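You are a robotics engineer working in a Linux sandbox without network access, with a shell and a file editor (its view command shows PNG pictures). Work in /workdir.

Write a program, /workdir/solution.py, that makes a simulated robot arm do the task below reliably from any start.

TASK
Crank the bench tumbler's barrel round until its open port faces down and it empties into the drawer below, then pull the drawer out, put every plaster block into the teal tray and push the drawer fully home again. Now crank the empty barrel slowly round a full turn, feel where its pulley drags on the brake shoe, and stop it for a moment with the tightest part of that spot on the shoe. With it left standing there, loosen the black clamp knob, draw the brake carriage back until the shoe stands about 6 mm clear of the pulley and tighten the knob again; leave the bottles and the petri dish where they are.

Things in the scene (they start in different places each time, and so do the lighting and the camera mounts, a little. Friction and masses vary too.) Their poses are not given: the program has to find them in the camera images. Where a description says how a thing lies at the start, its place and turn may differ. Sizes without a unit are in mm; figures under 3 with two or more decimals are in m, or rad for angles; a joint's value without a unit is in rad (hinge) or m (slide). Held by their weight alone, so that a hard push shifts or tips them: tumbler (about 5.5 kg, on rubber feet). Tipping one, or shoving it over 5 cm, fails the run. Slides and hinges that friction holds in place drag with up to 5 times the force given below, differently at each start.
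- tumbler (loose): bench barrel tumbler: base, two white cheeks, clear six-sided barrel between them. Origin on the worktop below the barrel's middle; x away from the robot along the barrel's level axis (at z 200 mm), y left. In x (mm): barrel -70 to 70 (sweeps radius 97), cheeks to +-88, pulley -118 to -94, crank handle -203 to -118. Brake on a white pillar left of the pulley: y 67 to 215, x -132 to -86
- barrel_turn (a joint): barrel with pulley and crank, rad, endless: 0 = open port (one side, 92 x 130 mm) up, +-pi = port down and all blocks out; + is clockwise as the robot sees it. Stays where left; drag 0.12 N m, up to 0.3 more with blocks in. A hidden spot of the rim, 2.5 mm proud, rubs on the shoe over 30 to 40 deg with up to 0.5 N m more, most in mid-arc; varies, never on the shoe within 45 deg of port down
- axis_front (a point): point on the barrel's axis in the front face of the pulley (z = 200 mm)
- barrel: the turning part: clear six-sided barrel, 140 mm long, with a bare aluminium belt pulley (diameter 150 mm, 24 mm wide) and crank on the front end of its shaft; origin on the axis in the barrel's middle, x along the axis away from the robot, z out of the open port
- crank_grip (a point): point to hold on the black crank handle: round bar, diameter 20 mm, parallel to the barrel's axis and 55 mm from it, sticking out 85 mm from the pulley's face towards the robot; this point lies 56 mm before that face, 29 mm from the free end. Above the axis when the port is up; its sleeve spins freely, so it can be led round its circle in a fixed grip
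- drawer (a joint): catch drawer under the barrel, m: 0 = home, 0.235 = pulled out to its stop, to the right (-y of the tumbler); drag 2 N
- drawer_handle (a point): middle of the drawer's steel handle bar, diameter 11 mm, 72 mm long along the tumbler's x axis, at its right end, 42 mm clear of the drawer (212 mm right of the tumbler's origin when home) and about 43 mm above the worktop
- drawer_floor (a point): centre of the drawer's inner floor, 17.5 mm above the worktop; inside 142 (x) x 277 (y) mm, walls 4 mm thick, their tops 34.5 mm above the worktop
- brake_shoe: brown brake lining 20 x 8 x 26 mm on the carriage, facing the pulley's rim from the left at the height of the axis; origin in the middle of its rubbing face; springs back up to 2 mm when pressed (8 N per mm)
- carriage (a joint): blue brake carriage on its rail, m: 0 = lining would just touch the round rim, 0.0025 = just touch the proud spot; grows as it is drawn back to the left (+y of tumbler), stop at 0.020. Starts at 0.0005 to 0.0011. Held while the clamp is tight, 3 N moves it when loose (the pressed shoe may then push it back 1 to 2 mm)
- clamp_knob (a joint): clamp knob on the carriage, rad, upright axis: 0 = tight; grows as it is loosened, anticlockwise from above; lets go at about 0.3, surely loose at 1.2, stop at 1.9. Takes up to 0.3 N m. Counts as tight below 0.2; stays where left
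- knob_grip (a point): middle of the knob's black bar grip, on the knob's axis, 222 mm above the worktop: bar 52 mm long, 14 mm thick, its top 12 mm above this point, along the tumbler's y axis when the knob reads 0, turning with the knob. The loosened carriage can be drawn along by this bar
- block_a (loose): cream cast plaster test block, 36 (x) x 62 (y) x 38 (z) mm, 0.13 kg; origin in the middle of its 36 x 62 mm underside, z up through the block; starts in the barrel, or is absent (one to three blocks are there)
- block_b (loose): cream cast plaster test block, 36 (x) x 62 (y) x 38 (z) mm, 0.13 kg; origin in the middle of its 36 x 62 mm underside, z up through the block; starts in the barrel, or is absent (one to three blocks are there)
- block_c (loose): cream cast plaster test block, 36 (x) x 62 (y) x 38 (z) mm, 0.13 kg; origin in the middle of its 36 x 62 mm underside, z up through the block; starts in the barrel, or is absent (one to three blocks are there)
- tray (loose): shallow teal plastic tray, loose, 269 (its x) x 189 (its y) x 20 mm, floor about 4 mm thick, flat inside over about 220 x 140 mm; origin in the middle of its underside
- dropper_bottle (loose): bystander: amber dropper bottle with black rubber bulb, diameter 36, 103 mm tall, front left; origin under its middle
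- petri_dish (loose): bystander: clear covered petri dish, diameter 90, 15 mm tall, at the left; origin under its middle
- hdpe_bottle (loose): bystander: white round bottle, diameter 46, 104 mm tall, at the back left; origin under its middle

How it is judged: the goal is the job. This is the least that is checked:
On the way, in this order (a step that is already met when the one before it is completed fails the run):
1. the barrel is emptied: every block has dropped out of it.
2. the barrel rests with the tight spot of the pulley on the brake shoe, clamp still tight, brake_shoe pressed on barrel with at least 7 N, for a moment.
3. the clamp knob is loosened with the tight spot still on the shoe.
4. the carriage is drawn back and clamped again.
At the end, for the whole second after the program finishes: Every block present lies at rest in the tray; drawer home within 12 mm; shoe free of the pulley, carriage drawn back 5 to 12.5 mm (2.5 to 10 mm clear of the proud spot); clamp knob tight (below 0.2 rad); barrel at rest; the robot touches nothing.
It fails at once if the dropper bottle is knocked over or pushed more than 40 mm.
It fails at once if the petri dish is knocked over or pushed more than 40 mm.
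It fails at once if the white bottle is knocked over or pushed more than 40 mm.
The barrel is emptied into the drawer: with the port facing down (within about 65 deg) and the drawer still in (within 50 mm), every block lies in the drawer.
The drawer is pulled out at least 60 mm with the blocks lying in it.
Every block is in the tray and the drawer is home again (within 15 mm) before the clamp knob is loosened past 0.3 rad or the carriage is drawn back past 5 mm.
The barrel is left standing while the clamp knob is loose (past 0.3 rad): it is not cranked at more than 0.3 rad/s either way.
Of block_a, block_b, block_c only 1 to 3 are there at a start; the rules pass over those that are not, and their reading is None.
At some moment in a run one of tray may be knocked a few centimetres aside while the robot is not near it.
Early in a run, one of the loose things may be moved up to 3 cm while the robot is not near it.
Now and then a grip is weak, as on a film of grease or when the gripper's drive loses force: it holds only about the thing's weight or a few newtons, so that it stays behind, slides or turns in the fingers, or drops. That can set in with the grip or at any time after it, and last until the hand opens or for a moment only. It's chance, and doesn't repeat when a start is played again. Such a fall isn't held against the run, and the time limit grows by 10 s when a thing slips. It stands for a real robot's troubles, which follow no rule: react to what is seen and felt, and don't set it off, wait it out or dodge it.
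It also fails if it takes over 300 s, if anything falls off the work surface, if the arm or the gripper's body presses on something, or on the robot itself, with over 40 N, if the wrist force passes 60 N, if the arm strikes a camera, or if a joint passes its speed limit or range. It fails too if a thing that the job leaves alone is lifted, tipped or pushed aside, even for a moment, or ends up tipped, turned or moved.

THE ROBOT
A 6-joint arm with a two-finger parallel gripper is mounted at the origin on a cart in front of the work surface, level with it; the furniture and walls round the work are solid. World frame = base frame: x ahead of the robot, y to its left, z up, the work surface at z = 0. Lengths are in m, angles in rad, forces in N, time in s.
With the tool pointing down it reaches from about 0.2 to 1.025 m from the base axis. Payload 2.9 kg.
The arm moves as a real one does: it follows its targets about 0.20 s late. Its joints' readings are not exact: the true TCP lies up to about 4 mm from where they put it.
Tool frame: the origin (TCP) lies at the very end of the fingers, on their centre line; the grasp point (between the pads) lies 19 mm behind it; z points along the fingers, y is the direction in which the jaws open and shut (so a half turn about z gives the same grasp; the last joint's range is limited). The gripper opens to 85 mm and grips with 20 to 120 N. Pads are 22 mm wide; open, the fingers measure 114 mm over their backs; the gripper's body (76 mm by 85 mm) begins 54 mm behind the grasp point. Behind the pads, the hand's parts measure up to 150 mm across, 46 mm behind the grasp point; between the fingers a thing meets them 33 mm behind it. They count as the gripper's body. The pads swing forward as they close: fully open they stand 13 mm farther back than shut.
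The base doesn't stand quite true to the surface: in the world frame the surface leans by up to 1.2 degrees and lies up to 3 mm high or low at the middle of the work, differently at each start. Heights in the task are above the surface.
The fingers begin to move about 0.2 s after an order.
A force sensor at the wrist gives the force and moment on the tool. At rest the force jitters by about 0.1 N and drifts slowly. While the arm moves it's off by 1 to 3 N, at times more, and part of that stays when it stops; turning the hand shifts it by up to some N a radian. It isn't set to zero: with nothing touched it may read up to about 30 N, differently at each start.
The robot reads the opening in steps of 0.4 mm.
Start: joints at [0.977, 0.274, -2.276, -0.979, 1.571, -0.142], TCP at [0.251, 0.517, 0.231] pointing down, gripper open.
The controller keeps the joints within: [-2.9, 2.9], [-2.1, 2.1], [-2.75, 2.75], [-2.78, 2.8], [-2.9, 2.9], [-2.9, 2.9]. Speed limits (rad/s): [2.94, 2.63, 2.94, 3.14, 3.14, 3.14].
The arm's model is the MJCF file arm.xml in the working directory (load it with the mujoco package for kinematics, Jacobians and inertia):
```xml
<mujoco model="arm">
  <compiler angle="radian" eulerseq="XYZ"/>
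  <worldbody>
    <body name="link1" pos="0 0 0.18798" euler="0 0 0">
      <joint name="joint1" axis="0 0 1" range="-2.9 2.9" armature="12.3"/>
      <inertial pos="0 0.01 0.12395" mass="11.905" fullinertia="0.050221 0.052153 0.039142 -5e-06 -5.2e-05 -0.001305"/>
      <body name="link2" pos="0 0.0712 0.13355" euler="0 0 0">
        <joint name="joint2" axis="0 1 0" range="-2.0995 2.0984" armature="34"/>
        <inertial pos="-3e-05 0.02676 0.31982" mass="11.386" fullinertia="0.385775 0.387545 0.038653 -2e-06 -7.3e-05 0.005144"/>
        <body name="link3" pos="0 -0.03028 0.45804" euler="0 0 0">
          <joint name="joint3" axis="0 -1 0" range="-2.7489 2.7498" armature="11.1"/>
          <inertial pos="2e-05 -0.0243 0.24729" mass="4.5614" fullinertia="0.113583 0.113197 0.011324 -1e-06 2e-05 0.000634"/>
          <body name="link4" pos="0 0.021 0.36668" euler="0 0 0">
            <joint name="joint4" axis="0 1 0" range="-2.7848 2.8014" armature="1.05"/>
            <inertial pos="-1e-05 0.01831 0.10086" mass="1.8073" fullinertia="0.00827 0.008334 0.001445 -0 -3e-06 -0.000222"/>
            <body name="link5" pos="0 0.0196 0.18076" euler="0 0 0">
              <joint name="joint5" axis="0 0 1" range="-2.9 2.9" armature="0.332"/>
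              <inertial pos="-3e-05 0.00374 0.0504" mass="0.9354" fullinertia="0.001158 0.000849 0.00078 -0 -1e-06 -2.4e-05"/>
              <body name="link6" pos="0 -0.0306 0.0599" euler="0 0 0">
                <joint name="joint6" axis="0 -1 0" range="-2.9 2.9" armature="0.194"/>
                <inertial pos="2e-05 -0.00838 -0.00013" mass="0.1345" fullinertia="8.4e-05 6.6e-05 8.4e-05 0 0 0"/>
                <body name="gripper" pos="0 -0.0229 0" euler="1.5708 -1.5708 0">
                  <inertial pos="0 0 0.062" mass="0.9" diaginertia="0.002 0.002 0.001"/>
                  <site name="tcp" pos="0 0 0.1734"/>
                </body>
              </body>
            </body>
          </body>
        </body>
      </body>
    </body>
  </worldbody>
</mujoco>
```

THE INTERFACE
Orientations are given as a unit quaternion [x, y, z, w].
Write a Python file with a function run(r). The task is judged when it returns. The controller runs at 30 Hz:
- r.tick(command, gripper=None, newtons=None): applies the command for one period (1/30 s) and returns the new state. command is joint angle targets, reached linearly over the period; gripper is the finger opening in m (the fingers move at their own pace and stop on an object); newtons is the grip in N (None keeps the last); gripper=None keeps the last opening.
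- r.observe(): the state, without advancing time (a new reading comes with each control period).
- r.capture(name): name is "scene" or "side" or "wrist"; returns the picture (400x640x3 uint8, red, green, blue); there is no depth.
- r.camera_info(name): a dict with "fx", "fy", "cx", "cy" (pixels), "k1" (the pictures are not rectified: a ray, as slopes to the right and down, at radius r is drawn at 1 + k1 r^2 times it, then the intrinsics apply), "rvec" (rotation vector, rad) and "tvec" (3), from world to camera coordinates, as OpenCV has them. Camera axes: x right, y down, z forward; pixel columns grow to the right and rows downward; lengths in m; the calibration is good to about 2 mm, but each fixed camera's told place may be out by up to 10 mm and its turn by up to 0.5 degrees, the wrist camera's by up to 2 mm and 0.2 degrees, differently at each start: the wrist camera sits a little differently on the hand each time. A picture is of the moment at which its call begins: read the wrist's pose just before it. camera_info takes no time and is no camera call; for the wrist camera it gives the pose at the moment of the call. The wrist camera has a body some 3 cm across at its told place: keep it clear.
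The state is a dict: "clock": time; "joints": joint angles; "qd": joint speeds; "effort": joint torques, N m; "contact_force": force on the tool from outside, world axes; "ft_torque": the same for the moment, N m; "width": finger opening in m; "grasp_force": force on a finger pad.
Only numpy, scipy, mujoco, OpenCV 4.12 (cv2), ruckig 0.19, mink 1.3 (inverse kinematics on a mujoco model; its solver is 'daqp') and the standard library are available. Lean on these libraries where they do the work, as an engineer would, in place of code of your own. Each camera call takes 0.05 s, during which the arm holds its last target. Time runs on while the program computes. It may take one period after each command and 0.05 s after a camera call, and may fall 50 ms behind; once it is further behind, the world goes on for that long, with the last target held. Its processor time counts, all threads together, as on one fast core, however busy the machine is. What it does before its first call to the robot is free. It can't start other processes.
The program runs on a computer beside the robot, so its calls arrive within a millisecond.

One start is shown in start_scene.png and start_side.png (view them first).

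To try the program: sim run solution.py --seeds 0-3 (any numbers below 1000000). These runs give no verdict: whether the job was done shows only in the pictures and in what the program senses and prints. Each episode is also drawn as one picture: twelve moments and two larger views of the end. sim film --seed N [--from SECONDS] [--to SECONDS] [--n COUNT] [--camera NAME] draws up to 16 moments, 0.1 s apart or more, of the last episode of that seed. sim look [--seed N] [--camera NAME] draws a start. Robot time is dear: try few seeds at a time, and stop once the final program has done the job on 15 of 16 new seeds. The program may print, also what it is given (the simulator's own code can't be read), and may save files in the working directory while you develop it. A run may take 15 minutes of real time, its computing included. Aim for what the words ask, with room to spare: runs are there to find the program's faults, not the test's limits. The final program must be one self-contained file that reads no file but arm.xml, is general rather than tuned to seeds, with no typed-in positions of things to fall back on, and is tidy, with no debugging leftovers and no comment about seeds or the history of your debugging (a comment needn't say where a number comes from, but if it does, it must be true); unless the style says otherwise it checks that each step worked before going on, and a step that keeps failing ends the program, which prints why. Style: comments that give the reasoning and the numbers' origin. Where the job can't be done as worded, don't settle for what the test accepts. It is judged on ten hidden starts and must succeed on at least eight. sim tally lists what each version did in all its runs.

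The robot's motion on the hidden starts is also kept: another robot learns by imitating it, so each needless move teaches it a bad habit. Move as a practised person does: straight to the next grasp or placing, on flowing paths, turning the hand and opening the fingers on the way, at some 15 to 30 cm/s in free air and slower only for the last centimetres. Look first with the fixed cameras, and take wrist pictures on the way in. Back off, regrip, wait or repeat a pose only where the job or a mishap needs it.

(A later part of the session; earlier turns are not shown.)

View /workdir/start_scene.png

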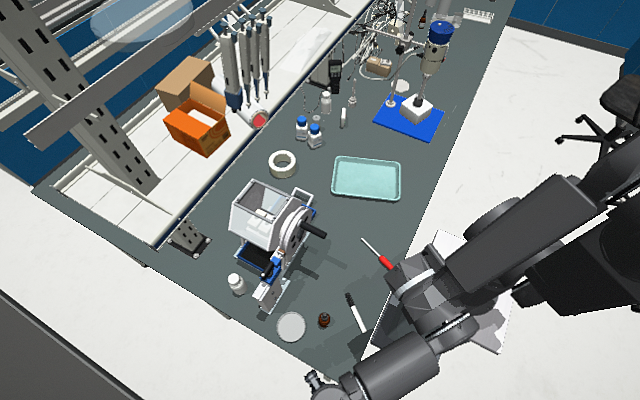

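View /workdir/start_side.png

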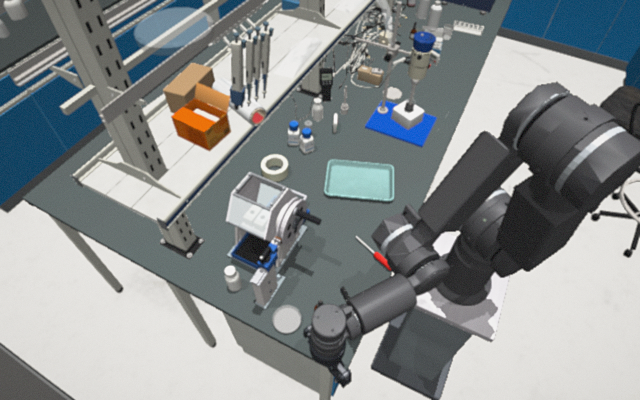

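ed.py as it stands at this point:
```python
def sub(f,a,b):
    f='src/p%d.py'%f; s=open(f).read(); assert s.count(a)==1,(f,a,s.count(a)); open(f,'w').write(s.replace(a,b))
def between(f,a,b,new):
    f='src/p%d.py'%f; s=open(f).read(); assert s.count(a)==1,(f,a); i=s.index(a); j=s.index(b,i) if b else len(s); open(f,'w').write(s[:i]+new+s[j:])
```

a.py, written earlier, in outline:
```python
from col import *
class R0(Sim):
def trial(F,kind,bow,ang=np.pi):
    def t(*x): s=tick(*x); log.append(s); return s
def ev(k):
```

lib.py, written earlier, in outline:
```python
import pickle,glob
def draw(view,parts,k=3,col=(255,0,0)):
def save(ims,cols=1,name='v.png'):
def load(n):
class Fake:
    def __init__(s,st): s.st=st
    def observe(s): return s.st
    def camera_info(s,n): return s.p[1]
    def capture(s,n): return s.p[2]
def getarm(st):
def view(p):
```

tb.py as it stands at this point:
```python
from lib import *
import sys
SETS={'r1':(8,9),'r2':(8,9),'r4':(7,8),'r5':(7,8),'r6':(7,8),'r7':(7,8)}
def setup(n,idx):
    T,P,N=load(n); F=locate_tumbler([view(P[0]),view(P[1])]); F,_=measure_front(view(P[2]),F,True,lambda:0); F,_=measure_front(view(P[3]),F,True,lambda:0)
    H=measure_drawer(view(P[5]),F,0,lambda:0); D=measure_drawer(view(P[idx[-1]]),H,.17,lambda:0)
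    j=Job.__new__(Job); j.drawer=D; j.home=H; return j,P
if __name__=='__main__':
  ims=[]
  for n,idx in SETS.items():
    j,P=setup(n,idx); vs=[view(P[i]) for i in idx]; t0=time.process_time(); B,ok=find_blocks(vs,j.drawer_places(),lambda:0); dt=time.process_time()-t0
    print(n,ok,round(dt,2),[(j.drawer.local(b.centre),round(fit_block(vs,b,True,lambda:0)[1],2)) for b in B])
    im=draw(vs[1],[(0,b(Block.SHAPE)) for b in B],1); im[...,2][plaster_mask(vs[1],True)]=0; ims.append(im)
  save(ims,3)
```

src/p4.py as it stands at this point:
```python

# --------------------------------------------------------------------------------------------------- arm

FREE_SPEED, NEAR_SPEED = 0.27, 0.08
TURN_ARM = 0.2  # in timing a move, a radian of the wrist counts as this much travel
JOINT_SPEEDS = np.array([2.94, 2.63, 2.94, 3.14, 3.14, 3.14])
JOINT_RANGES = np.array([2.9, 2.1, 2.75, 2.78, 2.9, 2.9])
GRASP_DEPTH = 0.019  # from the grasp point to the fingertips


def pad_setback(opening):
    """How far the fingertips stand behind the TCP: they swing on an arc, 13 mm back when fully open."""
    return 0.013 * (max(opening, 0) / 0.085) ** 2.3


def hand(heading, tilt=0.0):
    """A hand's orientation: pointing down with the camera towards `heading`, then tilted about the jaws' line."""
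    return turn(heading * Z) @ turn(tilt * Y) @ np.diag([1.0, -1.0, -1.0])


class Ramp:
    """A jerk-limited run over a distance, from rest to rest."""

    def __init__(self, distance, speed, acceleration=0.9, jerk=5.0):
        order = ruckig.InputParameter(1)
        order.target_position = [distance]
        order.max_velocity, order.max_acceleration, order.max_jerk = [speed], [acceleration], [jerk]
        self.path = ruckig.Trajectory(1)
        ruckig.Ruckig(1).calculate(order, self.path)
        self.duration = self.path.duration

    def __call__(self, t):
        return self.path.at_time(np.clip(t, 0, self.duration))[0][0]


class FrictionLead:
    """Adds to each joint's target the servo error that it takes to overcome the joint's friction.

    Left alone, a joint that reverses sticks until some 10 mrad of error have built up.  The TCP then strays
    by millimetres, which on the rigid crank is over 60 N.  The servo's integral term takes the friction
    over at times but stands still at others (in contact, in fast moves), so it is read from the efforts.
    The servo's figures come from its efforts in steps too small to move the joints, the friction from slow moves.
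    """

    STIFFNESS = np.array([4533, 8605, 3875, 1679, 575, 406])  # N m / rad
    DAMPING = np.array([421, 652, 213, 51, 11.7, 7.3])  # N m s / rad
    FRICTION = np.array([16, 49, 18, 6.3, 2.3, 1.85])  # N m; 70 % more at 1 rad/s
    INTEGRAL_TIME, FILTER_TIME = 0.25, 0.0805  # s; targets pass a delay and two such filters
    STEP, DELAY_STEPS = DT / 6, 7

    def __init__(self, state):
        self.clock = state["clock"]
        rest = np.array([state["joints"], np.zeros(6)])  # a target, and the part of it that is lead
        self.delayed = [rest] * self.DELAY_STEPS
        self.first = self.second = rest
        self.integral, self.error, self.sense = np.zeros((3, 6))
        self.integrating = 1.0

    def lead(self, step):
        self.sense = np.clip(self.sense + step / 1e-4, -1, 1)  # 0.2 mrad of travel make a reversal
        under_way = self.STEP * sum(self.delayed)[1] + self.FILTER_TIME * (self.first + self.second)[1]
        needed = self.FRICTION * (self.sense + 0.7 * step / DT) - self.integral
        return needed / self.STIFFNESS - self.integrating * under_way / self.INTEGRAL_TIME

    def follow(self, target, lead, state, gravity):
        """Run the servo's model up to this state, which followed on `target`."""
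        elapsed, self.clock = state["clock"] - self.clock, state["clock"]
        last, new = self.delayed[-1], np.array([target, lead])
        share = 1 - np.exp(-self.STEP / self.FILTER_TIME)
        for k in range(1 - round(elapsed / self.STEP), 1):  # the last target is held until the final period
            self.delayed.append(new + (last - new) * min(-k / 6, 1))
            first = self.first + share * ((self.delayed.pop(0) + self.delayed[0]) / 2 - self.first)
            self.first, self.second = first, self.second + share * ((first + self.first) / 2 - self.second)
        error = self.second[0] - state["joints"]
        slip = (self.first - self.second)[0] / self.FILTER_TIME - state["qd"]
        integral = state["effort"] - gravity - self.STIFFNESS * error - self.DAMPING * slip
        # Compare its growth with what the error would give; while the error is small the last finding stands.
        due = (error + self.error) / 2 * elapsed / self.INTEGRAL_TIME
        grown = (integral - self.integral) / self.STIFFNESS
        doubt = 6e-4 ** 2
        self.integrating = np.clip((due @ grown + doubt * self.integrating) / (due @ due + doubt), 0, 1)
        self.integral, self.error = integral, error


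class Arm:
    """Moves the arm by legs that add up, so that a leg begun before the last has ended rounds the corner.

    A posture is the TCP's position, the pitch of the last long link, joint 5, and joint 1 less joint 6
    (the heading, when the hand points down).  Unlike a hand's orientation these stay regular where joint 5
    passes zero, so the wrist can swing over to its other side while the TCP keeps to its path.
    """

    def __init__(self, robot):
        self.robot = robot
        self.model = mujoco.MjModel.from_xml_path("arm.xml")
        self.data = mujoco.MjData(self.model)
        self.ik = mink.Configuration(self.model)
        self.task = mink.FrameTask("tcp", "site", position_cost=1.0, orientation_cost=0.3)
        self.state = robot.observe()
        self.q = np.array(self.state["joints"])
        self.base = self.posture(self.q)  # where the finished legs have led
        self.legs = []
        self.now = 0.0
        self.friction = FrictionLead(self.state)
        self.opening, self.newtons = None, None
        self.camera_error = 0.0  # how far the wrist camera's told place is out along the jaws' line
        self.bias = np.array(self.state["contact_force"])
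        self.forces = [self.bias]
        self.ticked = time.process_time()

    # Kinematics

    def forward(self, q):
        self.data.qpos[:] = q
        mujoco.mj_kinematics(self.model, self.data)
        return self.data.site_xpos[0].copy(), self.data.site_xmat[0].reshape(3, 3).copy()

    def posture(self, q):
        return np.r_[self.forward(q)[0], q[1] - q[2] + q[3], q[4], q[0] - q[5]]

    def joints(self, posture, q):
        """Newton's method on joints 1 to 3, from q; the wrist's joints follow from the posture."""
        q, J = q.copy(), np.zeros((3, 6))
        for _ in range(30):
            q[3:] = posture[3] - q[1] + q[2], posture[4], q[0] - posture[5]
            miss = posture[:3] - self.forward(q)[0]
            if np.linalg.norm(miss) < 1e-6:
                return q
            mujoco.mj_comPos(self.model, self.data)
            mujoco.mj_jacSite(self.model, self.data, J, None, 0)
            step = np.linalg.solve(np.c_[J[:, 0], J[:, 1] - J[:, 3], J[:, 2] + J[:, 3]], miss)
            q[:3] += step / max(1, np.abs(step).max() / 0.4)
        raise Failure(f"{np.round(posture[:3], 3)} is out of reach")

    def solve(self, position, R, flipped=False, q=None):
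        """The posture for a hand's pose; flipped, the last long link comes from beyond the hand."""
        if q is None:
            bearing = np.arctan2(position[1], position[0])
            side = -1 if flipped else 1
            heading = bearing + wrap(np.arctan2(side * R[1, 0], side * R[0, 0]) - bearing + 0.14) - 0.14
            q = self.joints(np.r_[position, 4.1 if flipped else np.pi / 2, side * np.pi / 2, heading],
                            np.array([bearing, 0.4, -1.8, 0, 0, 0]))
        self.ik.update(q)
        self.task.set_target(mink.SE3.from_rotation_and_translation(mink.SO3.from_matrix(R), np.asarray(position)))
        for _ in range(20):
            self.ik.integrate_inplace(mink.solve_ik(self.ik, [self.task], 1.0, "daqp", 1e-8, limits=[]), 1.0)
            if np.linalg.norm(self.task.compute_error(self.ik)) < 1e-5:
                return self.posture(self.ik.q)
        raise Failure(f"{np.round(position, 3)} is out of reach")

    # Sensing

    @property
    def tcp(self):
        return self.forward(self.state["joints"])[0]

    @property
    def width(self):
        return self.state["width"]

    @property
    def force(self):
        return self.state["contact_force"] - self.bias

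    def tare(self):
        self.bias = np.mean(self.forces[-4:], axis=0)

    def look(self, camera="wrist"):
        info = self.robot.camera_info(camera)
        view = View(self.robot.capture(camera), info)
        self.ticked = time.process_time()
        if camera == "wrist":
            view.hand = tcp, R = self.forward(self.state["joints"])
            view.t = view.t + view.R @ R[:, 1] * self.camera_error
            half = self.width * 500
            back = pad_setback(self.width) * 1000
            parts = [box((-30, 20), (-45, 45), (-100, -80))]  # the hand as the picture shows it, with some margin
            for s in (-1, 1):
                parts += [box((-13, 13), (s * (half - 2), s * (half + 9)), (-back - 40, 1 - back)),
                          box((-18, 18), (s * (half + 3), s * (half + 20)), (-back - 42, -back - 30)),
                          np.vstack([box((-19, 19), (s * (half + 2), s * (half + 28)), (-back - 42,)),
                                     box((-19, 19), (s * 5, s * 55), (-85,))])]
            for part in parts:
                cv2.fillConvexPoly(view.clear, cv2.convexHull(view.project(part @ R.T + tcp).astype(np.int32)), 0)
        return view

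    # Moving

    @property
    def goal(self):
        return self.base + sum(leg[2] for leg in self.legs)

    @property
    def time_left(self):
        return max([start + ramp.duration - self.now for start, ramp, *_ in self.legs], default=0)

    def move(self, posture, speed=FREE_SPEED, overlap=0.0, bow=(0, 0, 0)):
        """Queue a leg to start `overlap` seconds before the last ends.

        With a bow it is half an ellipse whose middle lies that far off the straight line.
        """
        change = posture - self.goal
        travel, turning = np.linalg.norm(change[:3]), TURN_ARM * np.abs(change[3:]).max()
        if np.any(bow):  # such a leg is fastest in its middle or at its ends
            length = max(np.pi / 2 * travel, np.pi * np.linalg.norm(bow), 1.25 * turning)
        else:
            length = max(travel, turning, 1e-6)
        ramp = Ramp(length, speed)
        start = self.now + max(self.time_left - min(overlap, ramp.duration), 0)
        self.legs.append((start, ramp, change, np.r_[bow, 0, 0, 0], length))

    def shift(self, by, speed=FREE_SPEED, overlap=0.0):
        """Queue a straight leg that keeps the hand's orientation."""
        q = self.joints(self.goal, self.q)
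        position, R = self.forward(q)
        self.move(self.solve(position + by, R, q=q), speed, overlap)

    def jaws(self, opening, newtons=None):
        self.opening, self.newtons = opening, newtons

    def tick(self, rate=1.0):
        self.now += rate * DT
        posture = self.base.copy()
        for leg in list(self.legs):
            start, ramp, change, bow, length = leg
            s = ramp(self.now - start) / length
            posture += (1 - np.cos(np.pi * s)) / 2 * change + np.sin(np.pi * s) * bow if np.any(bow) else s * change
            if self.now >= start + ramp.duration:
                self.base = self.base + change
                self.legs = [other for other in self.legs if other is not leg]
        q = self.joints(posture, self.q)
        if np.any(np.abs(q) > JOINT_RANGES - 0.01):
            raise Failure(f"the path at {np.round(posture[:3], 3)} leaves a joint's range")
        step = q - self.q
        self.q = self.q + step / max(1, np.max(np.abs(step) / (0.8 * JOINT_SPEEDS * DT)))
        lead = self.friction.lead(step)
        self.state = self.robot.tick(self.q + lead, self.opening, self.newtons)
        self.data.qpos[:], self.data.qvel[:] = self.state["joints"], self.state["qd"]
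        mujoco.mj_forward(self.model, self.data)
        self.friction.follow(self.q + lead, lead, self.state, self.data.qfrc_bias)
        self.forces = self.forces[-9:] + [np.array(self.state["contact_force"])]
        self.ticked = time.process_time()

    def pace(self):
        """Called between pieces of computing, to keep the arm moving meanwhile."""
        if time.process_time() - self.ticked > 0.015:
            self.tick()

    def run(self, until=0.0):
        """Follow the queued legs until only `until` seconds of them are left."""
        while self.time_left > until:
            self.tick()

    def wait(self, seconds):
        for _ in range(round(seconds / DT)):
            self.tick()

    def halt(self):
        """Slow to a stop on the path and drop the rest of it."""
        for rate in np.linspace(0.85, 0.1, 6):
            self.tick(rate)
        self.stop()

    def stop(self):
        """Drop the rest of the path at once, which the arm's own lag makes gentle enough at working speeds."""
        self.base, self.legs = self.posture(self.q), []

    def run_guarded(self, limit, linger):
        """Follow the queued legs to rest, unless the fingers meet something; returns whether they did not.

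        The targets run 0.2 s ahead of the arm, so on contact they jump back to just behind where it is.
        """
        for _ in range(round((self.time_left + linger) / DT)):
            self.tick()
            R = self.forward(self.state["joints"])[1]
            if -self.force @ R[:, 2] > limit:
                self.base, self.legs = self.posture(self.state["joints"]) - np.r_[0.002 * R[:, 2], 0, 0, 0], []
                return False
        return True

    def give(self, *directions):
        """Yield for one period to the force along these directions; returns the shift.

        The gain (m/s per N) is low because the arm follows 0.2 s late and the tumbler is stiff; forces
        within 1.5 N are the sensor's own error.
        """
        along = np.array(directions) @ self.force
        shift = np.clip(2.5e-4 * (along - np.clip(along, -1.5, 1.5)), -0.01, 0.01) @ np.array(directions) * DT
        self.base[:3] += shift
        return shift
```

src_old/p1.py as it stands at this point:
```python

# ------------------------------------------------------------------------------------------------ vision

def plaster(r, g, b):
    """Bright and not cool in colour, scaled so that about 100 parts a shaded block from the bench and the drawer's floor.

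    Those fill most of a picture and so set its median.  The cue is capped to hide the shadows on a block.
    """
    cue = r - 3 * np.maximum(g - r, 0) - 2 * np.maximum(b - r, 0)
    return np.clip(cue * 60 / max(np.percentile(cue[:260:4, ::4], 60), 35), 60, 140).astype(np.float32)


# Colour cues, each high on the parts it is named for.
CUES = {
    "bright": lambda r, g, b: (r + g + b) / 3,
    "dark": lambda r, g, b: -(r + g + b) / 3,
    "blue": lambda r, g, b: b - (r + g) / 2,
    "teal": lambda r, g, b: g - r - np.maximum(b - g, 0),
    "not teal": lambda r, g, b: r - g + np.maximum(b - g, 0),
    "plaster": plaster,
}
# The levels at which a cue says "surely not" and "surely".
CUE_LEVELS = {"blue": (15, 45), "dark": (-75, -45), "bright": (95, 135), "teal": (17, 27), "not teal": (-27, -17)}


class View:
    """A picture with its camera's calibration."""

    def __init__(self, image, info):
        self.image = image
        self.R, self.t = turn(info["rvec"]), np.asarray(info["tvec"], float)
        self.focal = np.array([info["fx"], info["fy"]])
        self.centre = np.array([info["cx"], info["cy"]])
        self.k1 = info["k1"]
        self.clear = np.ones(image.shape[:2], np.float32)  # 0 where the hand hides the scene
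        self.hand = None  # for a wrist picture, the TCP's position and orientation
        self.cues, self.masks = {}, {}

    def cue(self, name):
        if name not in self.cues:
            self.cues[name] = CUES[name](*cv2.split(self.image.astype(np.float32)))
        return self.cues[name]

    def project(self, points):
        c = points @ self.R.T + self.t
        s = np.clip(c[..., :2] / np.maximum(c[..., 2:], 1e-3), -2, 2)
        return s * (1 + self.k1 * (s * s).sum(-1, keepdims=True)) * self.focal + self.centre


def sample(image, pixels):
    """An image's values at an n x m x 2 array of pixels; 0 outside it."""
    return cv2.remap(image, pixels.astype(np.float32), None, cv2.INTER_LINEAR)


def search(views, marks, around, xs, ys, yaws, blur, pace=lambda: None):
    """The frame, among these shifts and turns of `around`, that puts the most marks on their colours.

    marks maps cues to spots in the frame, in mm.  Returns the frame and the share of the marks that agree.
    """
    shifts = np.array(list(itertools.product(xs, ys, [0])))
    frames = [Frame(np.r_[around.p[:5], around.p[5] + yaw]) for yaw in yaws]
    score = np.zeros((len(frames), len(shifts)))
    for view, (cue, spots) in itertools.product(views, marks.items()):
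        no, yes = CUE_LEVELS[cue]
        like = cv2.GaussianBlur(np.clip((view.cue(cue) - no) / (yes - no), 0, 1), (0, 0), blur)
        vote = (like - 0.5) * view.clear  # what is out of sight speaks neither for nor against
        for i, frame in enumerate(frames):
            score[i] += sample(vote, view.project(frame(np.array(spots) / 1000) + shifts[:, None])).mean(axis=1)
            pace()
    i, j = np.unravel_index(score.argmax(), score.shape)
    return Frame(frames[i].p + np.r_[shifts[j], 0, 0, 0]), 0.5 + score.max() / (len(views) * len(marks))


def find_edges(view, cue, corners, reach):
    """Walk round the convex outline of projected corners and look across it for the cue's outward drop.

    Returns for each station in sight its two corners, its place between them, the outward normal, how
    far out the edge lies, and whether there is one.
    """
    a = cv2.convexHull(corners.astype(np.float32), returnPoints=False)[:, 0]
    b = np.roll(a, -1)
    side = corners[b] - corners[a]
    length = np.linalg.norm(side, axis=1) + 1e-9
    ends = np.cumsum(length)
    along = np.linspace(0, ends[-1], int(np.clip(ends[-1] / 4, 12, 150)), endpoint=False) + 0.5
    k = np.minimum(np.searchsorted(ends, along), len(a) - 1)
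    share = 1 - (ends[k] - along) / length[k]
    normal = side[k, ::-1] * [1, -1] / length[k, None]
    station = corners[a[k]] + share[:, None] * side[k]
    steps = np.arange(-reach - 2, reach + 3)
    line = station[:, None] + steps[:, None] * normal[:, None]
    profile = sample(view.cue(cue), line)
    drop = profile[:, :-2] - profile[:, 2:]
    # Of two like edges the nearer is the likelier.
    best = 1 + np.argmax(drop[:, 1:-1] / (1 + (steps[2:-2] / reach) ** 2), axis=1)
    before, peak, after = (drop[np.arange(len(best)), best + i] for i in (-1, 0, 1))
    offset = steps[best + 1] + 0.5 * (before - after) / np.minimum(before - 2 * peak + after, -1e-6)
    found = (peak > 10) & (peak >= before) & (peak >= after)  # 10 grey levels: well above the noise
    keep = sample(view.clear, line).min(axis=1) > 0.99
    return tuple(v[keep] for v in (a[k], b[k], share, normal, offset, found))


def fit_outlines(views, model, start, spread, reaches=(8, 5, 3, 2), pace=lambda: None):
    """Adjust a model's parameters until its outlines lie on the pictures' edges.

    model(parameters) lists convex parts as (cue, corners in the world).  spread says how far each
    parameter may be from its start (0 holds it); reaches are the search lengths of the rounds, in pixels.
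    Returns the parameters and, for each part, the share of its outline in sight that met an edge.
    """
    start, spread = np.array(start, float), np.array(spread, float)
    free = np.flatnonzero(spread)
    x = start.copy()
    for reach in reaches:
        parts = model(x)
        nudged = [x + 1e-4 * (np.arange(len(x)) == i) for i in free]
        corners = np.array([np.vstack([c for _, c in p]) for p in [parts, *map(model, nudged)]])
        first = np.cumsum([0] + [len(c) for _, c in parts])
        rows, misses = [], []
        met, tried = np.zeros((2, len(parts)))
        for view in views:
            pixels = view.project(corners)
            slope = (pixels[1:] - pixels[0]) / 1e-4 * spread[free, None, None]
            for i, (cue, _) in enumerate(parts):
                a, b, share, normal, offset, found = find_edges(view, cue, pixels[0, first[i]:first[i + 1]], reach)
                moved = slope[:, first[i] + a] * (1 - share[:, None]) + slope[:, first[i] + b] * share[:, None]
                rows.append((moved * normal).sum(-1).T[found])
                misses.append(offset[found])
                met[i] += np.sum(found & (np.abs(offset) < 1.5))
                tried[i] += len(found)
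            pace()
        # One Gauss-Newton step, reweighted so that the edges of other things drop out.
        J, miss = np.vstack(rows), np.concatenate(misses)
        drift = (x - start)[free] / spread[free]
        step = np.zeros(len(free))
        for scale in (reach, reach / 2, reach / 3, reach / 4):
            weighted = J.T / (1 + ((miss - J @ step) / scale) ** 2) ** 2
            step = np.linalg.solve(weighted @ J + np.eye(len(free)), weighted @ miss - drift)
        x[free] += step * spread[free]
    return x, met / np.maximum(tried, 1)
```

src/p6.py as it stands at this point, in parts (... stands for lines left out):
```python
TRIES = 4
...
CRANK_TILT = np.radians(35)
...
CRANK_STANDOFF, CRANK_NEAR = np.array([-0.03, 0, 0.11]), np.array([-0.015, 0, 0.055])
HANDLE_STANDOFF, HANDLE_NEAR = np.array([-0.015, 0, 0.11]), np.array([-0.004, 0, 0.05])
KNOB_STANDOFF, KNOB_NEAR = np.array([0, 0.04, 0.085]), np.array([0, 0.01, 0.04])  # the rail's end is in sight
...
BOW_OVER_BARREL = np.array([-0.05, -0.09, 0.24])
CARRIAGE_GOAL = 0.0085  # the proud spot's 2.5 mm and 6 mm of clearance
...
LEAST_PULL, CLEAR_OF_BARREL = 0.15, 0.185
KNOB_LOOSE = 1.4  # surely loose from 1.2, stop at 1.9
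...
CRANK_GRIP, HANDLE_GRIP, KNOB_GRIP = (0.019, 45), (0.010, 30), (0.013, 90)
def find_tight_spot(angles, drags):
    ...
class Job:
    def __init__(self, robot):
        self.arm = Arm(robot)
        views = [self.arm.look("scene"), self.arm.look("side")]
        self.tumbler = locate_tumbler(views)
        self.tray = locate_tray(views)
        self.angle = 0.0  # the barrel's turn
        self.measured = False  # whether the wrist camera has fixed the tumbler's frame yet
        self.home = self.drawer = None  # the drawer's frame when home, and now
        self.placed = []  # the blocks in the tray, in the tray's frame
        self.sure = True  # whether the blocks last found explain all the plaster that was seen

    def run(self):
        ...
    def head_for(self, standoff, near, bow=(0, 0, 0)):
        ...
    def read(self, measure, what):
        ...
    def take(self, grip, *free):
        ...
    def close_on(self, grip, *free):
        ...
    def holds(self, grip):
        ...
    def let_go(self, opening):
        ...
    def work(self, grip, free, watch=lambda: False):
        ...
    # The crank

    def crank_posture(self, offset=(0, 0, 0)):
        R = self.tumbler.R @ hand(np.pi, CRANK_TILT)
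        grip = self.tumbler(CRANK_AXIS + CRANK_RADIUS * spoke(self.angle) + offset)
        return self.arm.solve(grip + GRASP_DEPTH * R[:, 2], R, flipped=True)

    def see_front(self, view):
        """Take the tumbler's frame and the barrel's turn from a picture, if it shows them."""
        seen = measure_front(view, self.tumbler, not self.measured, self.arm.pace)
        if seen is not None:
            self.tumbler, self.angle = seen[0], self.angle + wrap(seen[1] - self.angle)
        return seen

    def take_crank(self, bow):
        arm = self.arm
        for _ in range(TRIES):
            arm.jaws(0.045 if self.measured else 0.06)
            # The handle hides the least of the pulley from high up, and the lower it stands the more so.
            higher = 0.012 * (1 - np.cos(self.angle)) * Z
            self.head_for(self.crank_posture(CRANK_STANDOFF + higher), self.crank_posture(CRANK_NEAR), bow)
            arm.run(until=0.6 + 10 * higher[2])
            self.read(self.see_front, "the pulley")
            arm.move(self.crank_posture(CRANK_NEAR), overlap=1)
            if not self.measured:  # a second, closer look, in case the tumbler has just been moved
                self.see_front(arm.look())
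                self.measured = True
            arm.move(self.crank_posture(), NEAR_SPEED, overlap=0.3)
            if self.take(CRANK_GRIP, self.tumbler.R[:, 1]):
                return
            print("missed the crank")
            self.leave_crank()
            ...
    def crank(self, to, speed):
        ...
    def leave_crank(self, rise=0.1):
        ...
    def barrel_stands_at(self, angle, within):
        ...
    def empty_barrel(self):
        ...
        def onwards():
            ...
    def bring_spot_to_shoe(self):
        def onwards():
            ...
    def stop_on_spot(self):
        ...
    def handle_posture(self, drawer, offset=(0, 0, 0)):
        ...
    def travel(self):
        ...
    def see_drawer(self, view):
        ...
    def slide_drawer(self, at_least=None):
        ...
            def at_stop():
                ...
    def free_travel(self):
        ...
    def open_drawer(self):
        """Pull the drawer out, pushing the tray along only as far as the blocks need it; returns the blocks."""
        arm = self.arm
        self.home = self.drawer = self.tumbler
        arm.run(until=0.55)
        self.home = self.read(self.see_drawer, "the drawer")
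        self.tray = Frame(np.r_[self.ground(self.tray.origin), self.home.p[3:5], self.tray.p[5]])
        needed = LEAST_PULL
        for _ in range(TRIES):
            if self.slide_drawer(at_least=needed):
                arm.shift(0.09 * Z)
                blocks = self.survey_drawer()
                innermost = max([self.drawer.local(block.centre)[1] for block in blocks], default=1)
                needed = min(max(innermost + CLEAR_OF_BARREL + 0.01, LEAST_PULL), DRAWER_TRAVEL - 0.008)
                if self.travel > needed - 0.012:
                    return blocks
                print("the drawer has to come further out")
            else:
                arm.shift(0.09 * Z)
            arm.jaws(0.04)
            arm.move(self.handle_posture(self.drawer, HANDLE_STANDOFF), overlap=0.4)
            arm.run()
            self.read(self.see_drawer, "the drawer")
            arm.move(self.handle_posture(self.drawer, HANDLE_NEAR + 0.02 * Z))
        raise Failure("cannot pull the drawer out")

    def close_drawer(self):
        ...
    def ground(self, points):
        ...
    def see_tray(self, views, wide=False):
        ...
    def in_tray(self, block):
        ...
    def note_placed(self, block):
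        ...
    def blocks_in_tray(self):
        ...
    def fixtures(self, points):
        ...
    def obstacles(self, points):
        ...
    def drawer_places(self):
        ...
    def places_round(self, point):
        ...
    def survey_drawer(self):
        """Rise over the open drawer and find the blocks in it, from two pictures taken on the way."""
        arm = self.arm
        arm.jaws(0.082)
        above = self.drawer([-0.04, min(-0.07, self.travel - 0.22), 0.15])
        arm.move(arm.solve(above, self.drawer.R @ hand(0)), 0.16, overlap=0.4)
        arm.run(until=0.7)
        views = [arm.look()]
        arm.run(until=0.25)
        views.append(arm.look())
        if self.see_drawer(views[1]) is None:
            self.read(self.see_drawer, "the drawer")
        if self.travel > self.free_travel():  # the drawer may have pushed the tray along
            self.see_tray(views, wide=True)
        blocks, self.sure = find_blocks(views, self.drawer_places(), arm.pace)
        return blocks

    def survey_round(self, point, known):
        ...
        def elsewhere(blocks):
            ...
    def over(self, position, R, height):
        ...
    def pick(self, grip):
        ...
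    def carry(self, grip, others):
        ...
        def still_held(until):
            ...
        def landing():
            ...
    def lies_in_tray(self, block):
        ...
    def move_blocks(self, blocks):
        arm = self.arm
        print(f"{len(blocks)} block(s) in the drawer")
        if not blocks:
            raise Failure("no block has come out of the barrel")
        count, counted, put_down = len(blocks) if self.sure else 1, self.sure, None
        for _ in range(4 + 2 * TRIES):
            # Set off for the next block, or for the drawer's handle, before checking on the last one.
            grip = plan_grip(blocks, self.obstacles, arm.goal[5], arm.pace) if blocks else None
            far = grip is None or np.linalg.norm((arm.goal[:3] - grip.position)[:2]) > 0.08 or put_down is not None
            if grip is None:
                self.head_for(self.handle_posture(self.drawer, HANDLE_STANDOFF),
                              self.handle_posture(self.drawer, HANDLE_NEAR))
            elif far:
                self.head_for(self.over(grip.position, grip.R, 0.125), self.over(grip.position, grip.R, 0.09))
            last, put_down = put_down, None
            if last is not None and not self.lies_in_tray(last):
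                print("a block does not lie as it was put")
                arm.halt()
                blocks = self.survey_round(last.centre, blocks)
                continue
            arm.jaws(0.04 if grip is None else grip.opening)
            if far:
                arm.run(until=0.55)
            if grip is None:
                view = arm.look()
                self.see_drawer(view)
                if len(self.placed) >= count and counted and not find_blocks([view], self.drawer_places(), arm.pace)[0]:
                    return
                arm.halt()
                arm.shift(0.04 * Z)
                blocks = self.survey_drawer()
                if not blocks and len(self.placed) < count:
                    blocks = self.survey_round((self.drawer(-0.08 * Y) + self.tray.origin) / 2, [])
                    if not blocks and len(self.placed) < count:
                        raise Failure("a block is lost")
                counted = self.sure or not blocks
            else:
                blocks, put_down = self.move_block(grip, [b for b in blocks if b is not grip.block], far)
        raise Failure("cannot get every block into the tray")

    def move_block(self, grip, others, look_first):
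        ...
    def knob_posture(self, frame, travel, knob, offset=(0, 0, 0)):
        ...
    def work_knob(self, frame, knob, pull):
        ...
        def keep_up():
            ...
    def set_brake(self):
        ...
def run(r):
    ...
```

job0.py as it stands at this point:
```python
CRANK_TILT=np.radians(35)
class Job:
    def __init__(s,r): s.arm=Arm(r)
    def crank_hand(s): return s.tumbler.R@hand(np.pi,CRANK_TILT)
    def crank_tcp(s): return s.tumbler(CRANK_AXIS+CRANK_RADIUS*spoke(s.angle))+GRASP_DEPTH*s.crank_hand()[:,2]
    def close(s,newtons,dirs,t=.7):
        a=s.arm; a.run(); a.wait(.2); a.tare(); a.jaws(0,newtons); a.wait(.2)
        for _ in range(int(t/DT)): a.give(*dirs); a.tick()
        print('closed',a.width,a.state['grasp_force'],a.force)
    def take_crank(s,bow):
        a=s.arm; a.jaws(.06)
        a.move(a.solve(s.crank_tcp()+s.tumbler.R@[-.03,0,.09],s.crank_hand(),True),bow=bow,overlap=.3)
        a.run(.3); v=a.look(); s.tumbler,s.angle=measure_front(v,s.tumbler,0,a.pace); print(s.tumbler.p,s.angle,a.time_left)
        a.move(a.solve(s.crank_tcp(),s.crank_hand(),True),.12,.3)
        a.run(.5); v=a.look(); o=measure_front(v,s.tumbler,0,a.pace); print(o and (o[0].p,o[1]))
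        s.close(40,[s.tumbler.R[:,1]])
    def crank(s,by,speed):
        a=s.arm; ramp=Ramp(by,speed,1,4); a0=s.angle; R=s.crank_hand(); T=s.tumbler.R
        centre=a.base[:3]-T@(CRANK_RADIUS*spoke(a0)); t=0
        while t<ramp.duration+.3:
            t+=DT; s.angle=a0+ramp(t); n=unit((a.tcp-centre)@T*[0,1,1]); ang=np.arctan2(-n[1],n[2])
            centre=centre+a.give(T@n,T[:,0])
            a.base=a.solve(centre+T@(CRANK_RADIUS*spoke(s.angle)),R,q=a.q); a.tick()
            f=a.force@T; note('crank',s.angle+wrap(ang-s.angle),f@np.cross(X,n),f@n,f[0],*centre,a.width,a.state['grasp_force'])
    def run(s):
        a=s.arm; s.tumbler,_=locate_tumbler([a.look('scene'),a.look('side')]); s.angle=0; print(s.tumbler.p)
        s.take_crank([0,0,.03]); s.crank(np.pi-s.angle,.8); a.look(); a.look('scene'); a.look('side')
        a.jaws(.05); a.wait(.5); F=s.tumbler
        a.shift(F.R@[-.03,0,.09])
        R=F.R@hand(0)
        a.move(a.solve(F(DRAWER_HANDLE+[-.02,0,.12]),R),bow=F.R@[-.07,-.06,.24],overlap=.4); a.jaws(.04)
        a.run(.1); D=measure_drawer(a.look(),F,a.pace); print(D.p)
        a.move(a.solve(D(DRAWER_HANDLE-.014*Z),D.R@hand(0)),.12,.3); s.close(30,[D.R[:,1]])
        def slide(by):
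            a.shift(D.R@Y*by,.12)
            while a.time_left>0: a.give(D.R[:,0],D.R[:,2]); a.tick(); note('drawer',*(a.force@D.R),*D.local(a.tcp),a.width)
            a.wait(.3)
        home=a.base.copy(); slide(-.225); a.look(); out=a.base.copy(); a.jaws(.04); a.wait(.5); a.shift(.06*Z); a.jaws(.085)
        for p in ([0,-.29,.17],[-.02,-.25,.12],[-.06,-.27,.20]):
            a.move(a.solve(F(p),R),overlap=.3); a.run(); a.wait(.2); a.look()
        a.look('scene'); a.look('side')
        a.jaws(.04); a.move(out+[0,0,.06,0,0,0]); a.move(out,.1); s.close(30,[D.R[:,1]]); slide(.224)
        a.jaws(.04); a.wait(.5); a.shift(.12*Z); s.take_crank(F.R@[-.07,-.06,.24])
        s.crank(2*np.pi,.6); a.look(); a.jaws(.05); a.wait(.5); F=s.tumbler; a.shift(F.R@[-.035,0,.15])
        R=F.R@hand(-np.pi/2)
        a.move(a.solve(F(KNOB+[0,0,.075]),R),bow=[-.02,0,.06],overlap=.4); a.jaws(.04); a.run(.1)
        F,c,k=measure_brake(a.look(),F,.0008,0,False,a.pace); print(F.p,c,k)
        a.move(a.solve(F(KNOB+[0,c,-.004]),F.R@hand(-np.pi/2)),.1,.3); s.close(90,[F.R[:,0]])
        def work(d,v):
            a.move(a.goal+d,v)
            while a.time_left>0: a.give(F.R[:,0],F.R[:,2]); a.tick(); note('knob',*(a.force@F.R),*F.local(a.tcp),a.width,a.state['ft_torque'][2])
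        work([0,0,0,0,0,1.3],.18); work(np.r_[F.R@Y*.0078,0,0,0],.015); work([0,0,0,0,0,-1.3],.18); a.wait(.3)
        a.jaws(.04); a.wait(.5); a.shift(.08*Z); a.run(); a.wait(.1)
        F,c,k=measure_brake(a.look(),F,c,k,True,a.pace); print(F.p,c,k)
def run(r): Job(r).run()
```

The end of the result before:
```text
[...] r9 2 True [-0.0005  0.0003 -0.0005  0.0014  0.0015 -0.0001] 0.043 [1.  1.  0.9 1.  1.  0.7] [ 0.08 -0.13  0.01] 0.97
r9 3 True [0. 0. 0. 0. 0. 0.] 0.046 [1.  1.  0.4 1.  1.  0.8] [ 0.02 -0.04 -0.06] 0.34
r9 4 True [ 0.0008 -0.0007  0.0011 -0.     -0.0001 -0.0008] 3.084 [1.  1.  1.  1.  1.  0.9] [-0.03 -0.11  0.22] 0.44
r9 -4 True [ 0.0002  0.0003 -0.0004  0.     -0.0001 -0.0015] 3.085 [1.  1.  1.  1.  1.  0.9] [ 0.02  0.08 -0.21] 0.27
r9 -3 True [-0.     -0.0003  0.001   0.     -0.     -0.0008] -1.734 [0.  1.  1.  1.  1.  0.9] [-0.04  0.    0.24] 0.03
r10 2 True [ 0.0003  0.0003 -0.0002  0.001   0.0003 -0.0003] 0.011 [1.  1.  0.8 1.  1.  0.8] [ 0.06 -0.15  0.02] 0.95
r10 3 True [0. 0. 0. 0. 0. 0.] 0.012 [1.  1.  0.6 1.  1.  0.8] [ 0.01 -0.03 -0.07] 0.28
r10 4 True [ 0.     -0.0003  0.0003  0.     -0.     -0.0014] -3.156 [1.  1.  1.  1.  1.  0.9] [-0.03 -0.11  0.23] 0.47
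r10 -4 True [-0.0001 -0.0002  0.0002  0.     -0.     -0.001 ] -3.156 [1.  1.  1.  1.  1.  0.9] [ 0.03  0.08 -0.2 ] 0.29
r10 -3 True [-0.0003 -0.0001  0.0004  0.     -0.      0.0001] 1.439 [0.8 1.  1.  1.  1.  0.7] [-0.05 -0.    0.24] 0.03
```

```bash
cd /workdir && python3 - <<'E'
from ed import *
between(4,'    def look(','    # Moving','''    def look(self, camera="wrist"):
        info = self.robot.camera_info(camera)
        view = View(self.robot.capture(camera), info)
        self.ticked = time.process_time()
        if camera == "wrist":
            # The picture shows the scene from where the hand was in the middle of the exposure.
            q, qd = self.state["joints"], self.state["qd"]
            now, R_now = self.forward(q)
            view.hand = tcp, R = self.forward(q - self.shutter_lag * qd)
            view.velocity = (self.forward(q + 0.001 * qd)[0] - now) / 0.001
            mount_R, mount_t = view.R @ R_now, view.t + view.R @ (now + self.camera_error * R_now[:, 1])
            view.R, view.t = mount_R @ R.T, mount_t - mount_R @ R.T @ tcp
            for part in hand_in_picture(self.width):
                cv2.fillConvexPoly(view.clear, cv2.convexHull(view.project(part @ R.T + tcp).astype(np.int32)), 0)
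        return view

''')
sub(4,'''def hand(heading''','''def hand_in_picture(opening):
    """Convex parts, in the tool's frame, that cover the hand in a wrist picture with some margin."""
    half, back = opening * 500, pad_setback(opening) * 1000
    parts = [box((-30, 20), (-45, 45), (-100, -80))]
    for s in (-1, 1):
        parts += [box((-13, 13), (s * (half - 2), s * (half + 9)), (-back - 40, 1 - back)),
                  box((-18, 18), (s * (half + 3), s * (half + 20)), (-back - 42, -back - 30)),
                  np.vstack([box((-19, 19), (s * (half + 2), s * (half + 28)), (-back - 42,)),
                             box((-19, 19), (s * 5, s * 55), (-85,))])]
    return parts


def hand(heading''')
sub(4,'''along the jaws' line
        self.bias''','''along the jaws' line
        self.shutter_lag = 0.008  # half its exposure time, which varies; both are measured during the job
        self.bias''')
sub(1,"self.hand = None  # for a wrist picture, the TCP's position and orientation","self.hand = self.velocity = None  # for a wrist picture: the TCP's position and orientation, its velocity")
between(6,'    def see_front(','    def take_crank(','''    def see_front(self, view):
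        """Take the tumbler's frame and the barrel's turn from a picture, if it shows them.

        The tumbler's height is fixed, so if it seems to change with the hand's speed, that gives the shutter's lag.
        """
        arm = self.arm
        seen = measure_front(view, self.tumbler, not self.measured, arm.pace)
        if seen is None:
            return None
        frame, angle = seen
        faster = view.velocity[2] - self.rise
        if self.measured and abs(faster) > 0.15:
            more = np.clip((frame.origin[2] - self.tumbler.origin[2]) / faster, -arm.shutter_lag, 0.03 - arm.shutter_lag)
            arm.shutter_lag += more
            frame = Frame(frame.p - np.r_[more * view.velocity, 0, 0, 0])
            print(f'lag {arm.shutter_lag:.4f}')
        self.tumbler, self.angle, self.rise = frame, self.angle + wrap(angle - self.angle), view.velocity[2]
        return frame

''')
sub(6,'''        self.home = self.drawer = None''','''        self.rise = 0.0  # how fast the hand was rising when it last did so
        self.home = self.drawer = None''')
sub(6,'''        arm.run(until=0.25)
        views.append(arm.look())''','''        arm.run(until=0.05)
        views.append(arm.look())''')
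sub(6,'''        arm.run(until=0.7)
        views = [arm.look()]''','''        arm.run(until=0.55)
        views = [arm.look()]''')
E
cat > tb.py <<'E'
from lib import *
import lib
_fo=fit_outlines
def fo(*a,**k):
    r=_fo(*a,**k); global last; last=r; return r
lib.fit_outlines=fo
SETS={'r1':(5,8,9),'r2':(5,8,9),'r4':(5,7,8),'r5':(5,7,8),'r6':(5,7,8),'r7':(5,7,8),'r8':(5,7,8),'r9':(5,7,8),'r10':(5,7,8),'r15':(8,10,11)}
def setup(n,idx):
    T,P,N=load(n); a=getarm(P[0][3]); a.pace=lambda:0; a.shutter_lag=.008
    j=Job.__new__(Job); j.arm=a; j.tumbler=locate_tumbler([view(P[0]),view(P[1])]); j.measured=False; j.rise=0; j.angle=0; j.tray=locate_tray([view(P[0]),view(P[1])])
    j.see_front(view(P[2])); j.see_front(view(P[3])); j.measured=True; j.see_front(view(P[5 if n=='r15' else 4]))
    H=measure_drawer(view(P[idx[0]]),j.tumbler,0,lambda:0); D=measure_drawer(view(P[idx[-1]]),H,.17,lambda:0)
    j.drawer=D; j.home=H; return j,P
if __name__=='__main__':
  ims=[]
  for n,idx in SETS.items():
    j,P=setup(n,idx); vs=[view(P[i]) for i in idx[1:]]; t0=time.process_time(); B,ok=find_blocks(vs,j.drawer_places(),lambda:0); dt=time.process_time()-t0
    print(n,ok,round(dt,2),j.home.origin-j.tumbler.origin,j.home.local(j.drawer.origin),[(j.drawer.local(b.centre),float(round(fit_block(vs,b,True,lambda:0)[1],2))) for b in B])
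    im=draw(vs[1],[(0,b(Block.SHAPE)) for b in B],1); im[...,2][plaster_mask(vs[1],True)]=0; ims.append(im)
    j.see_front(view(P[-6 if n=='r15' else -4])); j.see_front(view(P[-4 if n=='r15' else -3]))
    r=measure_brake(view(P[-2]),j.tumbler,CARRIAGE_START,0,False,lambda:0); m=last[1]; r2=measure_brake(view(P[-1]),*r,True,lambda:0); print('   brake',m.round(1),r[0].origin-j.tumbler.origin,last[1].round(1),round(r2[1],4),round(r2[2],3))
    o=[]; j.tray=Frame(np.r_[j.ground(j.tray.origin),j.home.p[3:5],j.tray.p[5]])
    for i in range(idx[0],len(P)-4):
        if P[i][0]!='wrist': continue
        v=view(P[i])
        if P[i][3]['grasp_force']>5:
            h=measure_held(v,Block(np.array([0,0,-.012]),np.diag([1.,-1,-1])),lambda:0); v.clear[Block(v.hand[0]+v.hand[1]@h.centre,v.hand[1]@h.R).silhouette(v)]=0
            t=j.see_tray([v],True); o.append((i,(h.centre*1000).round(1).tolist(),t and (t.p[[0,1,2,5]]*1000).round().tolist(),float(last[1][0].round(2))))
    print('   ',o)
  save(ims,3)
E
python3 tb.py
```

```text
lag 0.0014
r1 True 0.2 [0.0022 0.0028 0.0012] [ 0.0006 -0.1699 -0.0016] [(array([ 0.001 , -0.0468,  0.0365]), 1.46)]
lag 0.0008
lag 0.0003
   brake [1.  0.8 0.6 0.7 0.8 0.8] [-0.0021  0.0002 -0.0017] [1.  0.7 0.6 0.6 0.8 0.8] 0.0066 -0.015
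    [(12, [-1.8, -0.6, -6.0], [456.0, -239.0, 6.0, 2870.0], 0.93)]
lag 0.0046
r2 True 0.15 [ 0.0007 -0.0024  0.0013] [ 0.0018 -0.2298 -0.0014] [(array([ 0.0403, -0.063 ,  0.0365]), 1.44)]
lag 0.0036
lag 0.0018
   brake [1.  1.  0.6 0.7 0.8 0.7] [-0.0052 -0.0009 -0.0025] [1.  0.9 0.5 0.6 0.8 0.7] 0.0103 -0.012
    [(12, [-0.9, 0.6, -11.0], None, 0.0)]
lag 0.0008
r4 True 0.2 [0.0032 0.0002 0.0016] [ 0.0005 -0.1594 -0.0018] [(array([ 0.0397, -0.0836,  0.0365]), 1.47)]
lag 0.0004
lag 0.0000
   brake [1.  0.8 0.6 0.7 0.8 0.7] [-0.0035 -0.002  -0.0021] [1.  0.7 0.6 0.5 0.8 0.9] 0.0091 -0.029
    [(9, [-0.9, 0.9, -10.0], [496.0, -302.0, 5.0, 1992.0], 0.69)]
lag 0.0022
r5 True 0.62 [ 0.0062 -0.0037  0.003 ] [ 0.0007 -0.1524 -0.0016] [(array([ 0.0008, -0.0448,  0.0365]), 1.3), (array([-0.0404, -0.0465,  0.0365]), 1.14), (array([ 0.0419, -0.0471,  0.0365]), 1.45)]
lag 0.0009
lag 0.0007
   brake [1.  1.  0.6 0.7 0.8 0.8] [-0.0035 -0.004  -0.0016] [1.  1.  0.6 0.7 0.8 0.8] 0.0083 -0.011
    [(9, [-1.4, 1.2, -11.3], [399.0, -281.0, -5.0, 2457.0], 0.96), (12, [-0.5, 1.2, -11.0], [405.0, -286.0, -5.0, 2447.0], 0.99), (15, [-0.2, 1.5, -6.6], [405.0, -283.0, -6.0, 2446.0], 0.93)]
lag 0.0022
r6 True 0.33 [ 0.0045 -0.0019  0.0023] [ 0.0008 -0.152  -0.002 ] [(array([ 0.0018, -0.047 ,  0.0365]), 1.37), (array([ 0.0432, -0.0425,  0.0365]), 1.27)]
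lag 0.0010
lag 0.0000
   brake [1.  1.  0.6 0.7 0.8 0.8] [-0.0028 -0.0023 -0.0009] [1.  1.  0.6 0.5 0.8 0.9] 0.0089 -0.019
    [(10, [-1.0, 1.4, -8.7], [394.0, -309.0, 5.0, -430.0], 0.93), (15, [-2.0, 1.6, -8.2], [394.0, -310.0, 6.0, -430.0], 0.95)]
lag 0.0020
r7 True 0.22 [ 0.0032 -0.0005  0.0017] [ 0.0006 -0.1517 -0.0017] [(array([ 0.0002, -0.0447,  0.0365]), 1.29), (array([-0.0404, -0.0682,  0.0365]), 1.21)]
   brake [1.  0.9 0.7 0.4 0.8 0.8] [-0.0014  0.006  -0.0011] [1.  0.9 0.6 0.3 0.8 0.9] 0.001 -0.006
    [(9, [-1.0, 0.1, -10.3], [390.0, -252.0, -2.0, 1891.0], 0.98), (12, [-0.4, 0.5, -12.6], None, 0.77), (13, [-0.4, 0.5, -12.6], [390.0, -252.0, -2.0, 1890.0], 0.99), (14, [-0.4, 0.5, -12.7], [390.0, -252.0, -2.0, 1892.0], 0.86)]
lag 0.0056
r8 True 0.14 [0.0035 0.0004 0.0019] [ 0.0007 -0.1512 -0.0013] [(array([-0.0404, -0.0491,  0.0365]), 1.42), (array([ 0.0416, -0.0488,  0.0365]), 1.45)]
lag 0.0043
lag 0.0034
   brake [1.  0.9 0.6 0.8 0.8 0.8] [-0.0031 -0.0015 -0.002 ] [1.  0.8 0.6 0.7 0.8 0.8] 0.0072 -0.011
    [(10, [-1.7, 0.3, -9.3], [404.0, -289.0, 3.0, 2675.0], 0.95), (13, [-1.3, 0.4, -9.5], [403.0, -290.0, 3.0, 2676.0], 0.95)]
lag 0.0048
r9 True 0.21 [ 0.0051 -0.0017  0.0021] [ 0.0016 -0.2297 -0.0012] [(array([ 0.0005, -0.0482,  0.0365]), 1.49)]
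lag 0.0041
lag 0.0031
   brake [1.  0.9 0.6 0.7 0.8 0.9] [-0.0034 -0.0034 -0.0009] [1.  0.9 0.6 0.6 0.8 0.8] 0.0078 -0.011
    [(9, [-2.1, 1.8, -9.1], [398.0, -180.0, 6.0, 1002.0], 1.0)]
lag 0.0017
r10 True 0.31 [0.0016 0.0013 0.0009] [ 0.0006 -0.1498 -0.0013] [(array([-0.0393, -0.0482,  0.0365]), 1.15), (array([ 0.0415, -0.048 ,  0.0365]), 1.36), (array([ 0.0002, -0.048 ,  0.0365]), 1.08)]
lag 0.0008
lag 0.0006
   brake [1.  0.8 0.6 0.7 0.8 0.8] [-0.0025  0.0009 -0.0024] [1.  0.8 0.6 0.8 0.8 0.8] 0.0092 -0.015
    [(10, [-0.8, -0.5, -9.9], [366.0, -330.0, 2.0, 998.0], 0.99), (13, [-0.4, -0.5, -10.0], [365.0, -330.0, 3.0, 1000.0], 0.99), (16, [-0.7, -0.5, -9.5], [366.0, -330.0, 2.0, 1001.0], 0.97)]
lag 0.0190
r15 True 0.22 [0.0028 0.0032 0.0047] [ 0.0011 -0.1495 -0.0032] [(array([ 0.0424, -0.0493,  0.0365]), 0.9), (array([ 0.0007, -0.0468,  0.0365]), 0.9), (array([-0.0396, -0.0489,  0.0365]), 1.0)]
lag 0.0127
lag 0.0140
   brake [1.  0.9 0.7 0.7 0.8 0.9] [ 0.0006  0.0002 -0.0028] [1.  0.9 0.6 0.7 0.8 0.9] 0.0077 -0.007
    [(12, [-1.6, -1.2, -4.7], [364.0, -209.0, -4.0, 23.0], 0.97), (15, [-2.1, -1.3, -9.1], [336.0, -178.0, -4.0, 23.0], 0.64), (16, [-1.9, -1.5, -9.3], [337.0, -214.0, -6.0, 25.0], 0.94), (17, [-2.6, -0.9, -8.2], [338.0, -215.0, -4.0, 28.0], 1.0), (22, [-0.8, -1.0, -9.0], [341.0, -215.0, -4.0, 27.0], 1.0)]
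```

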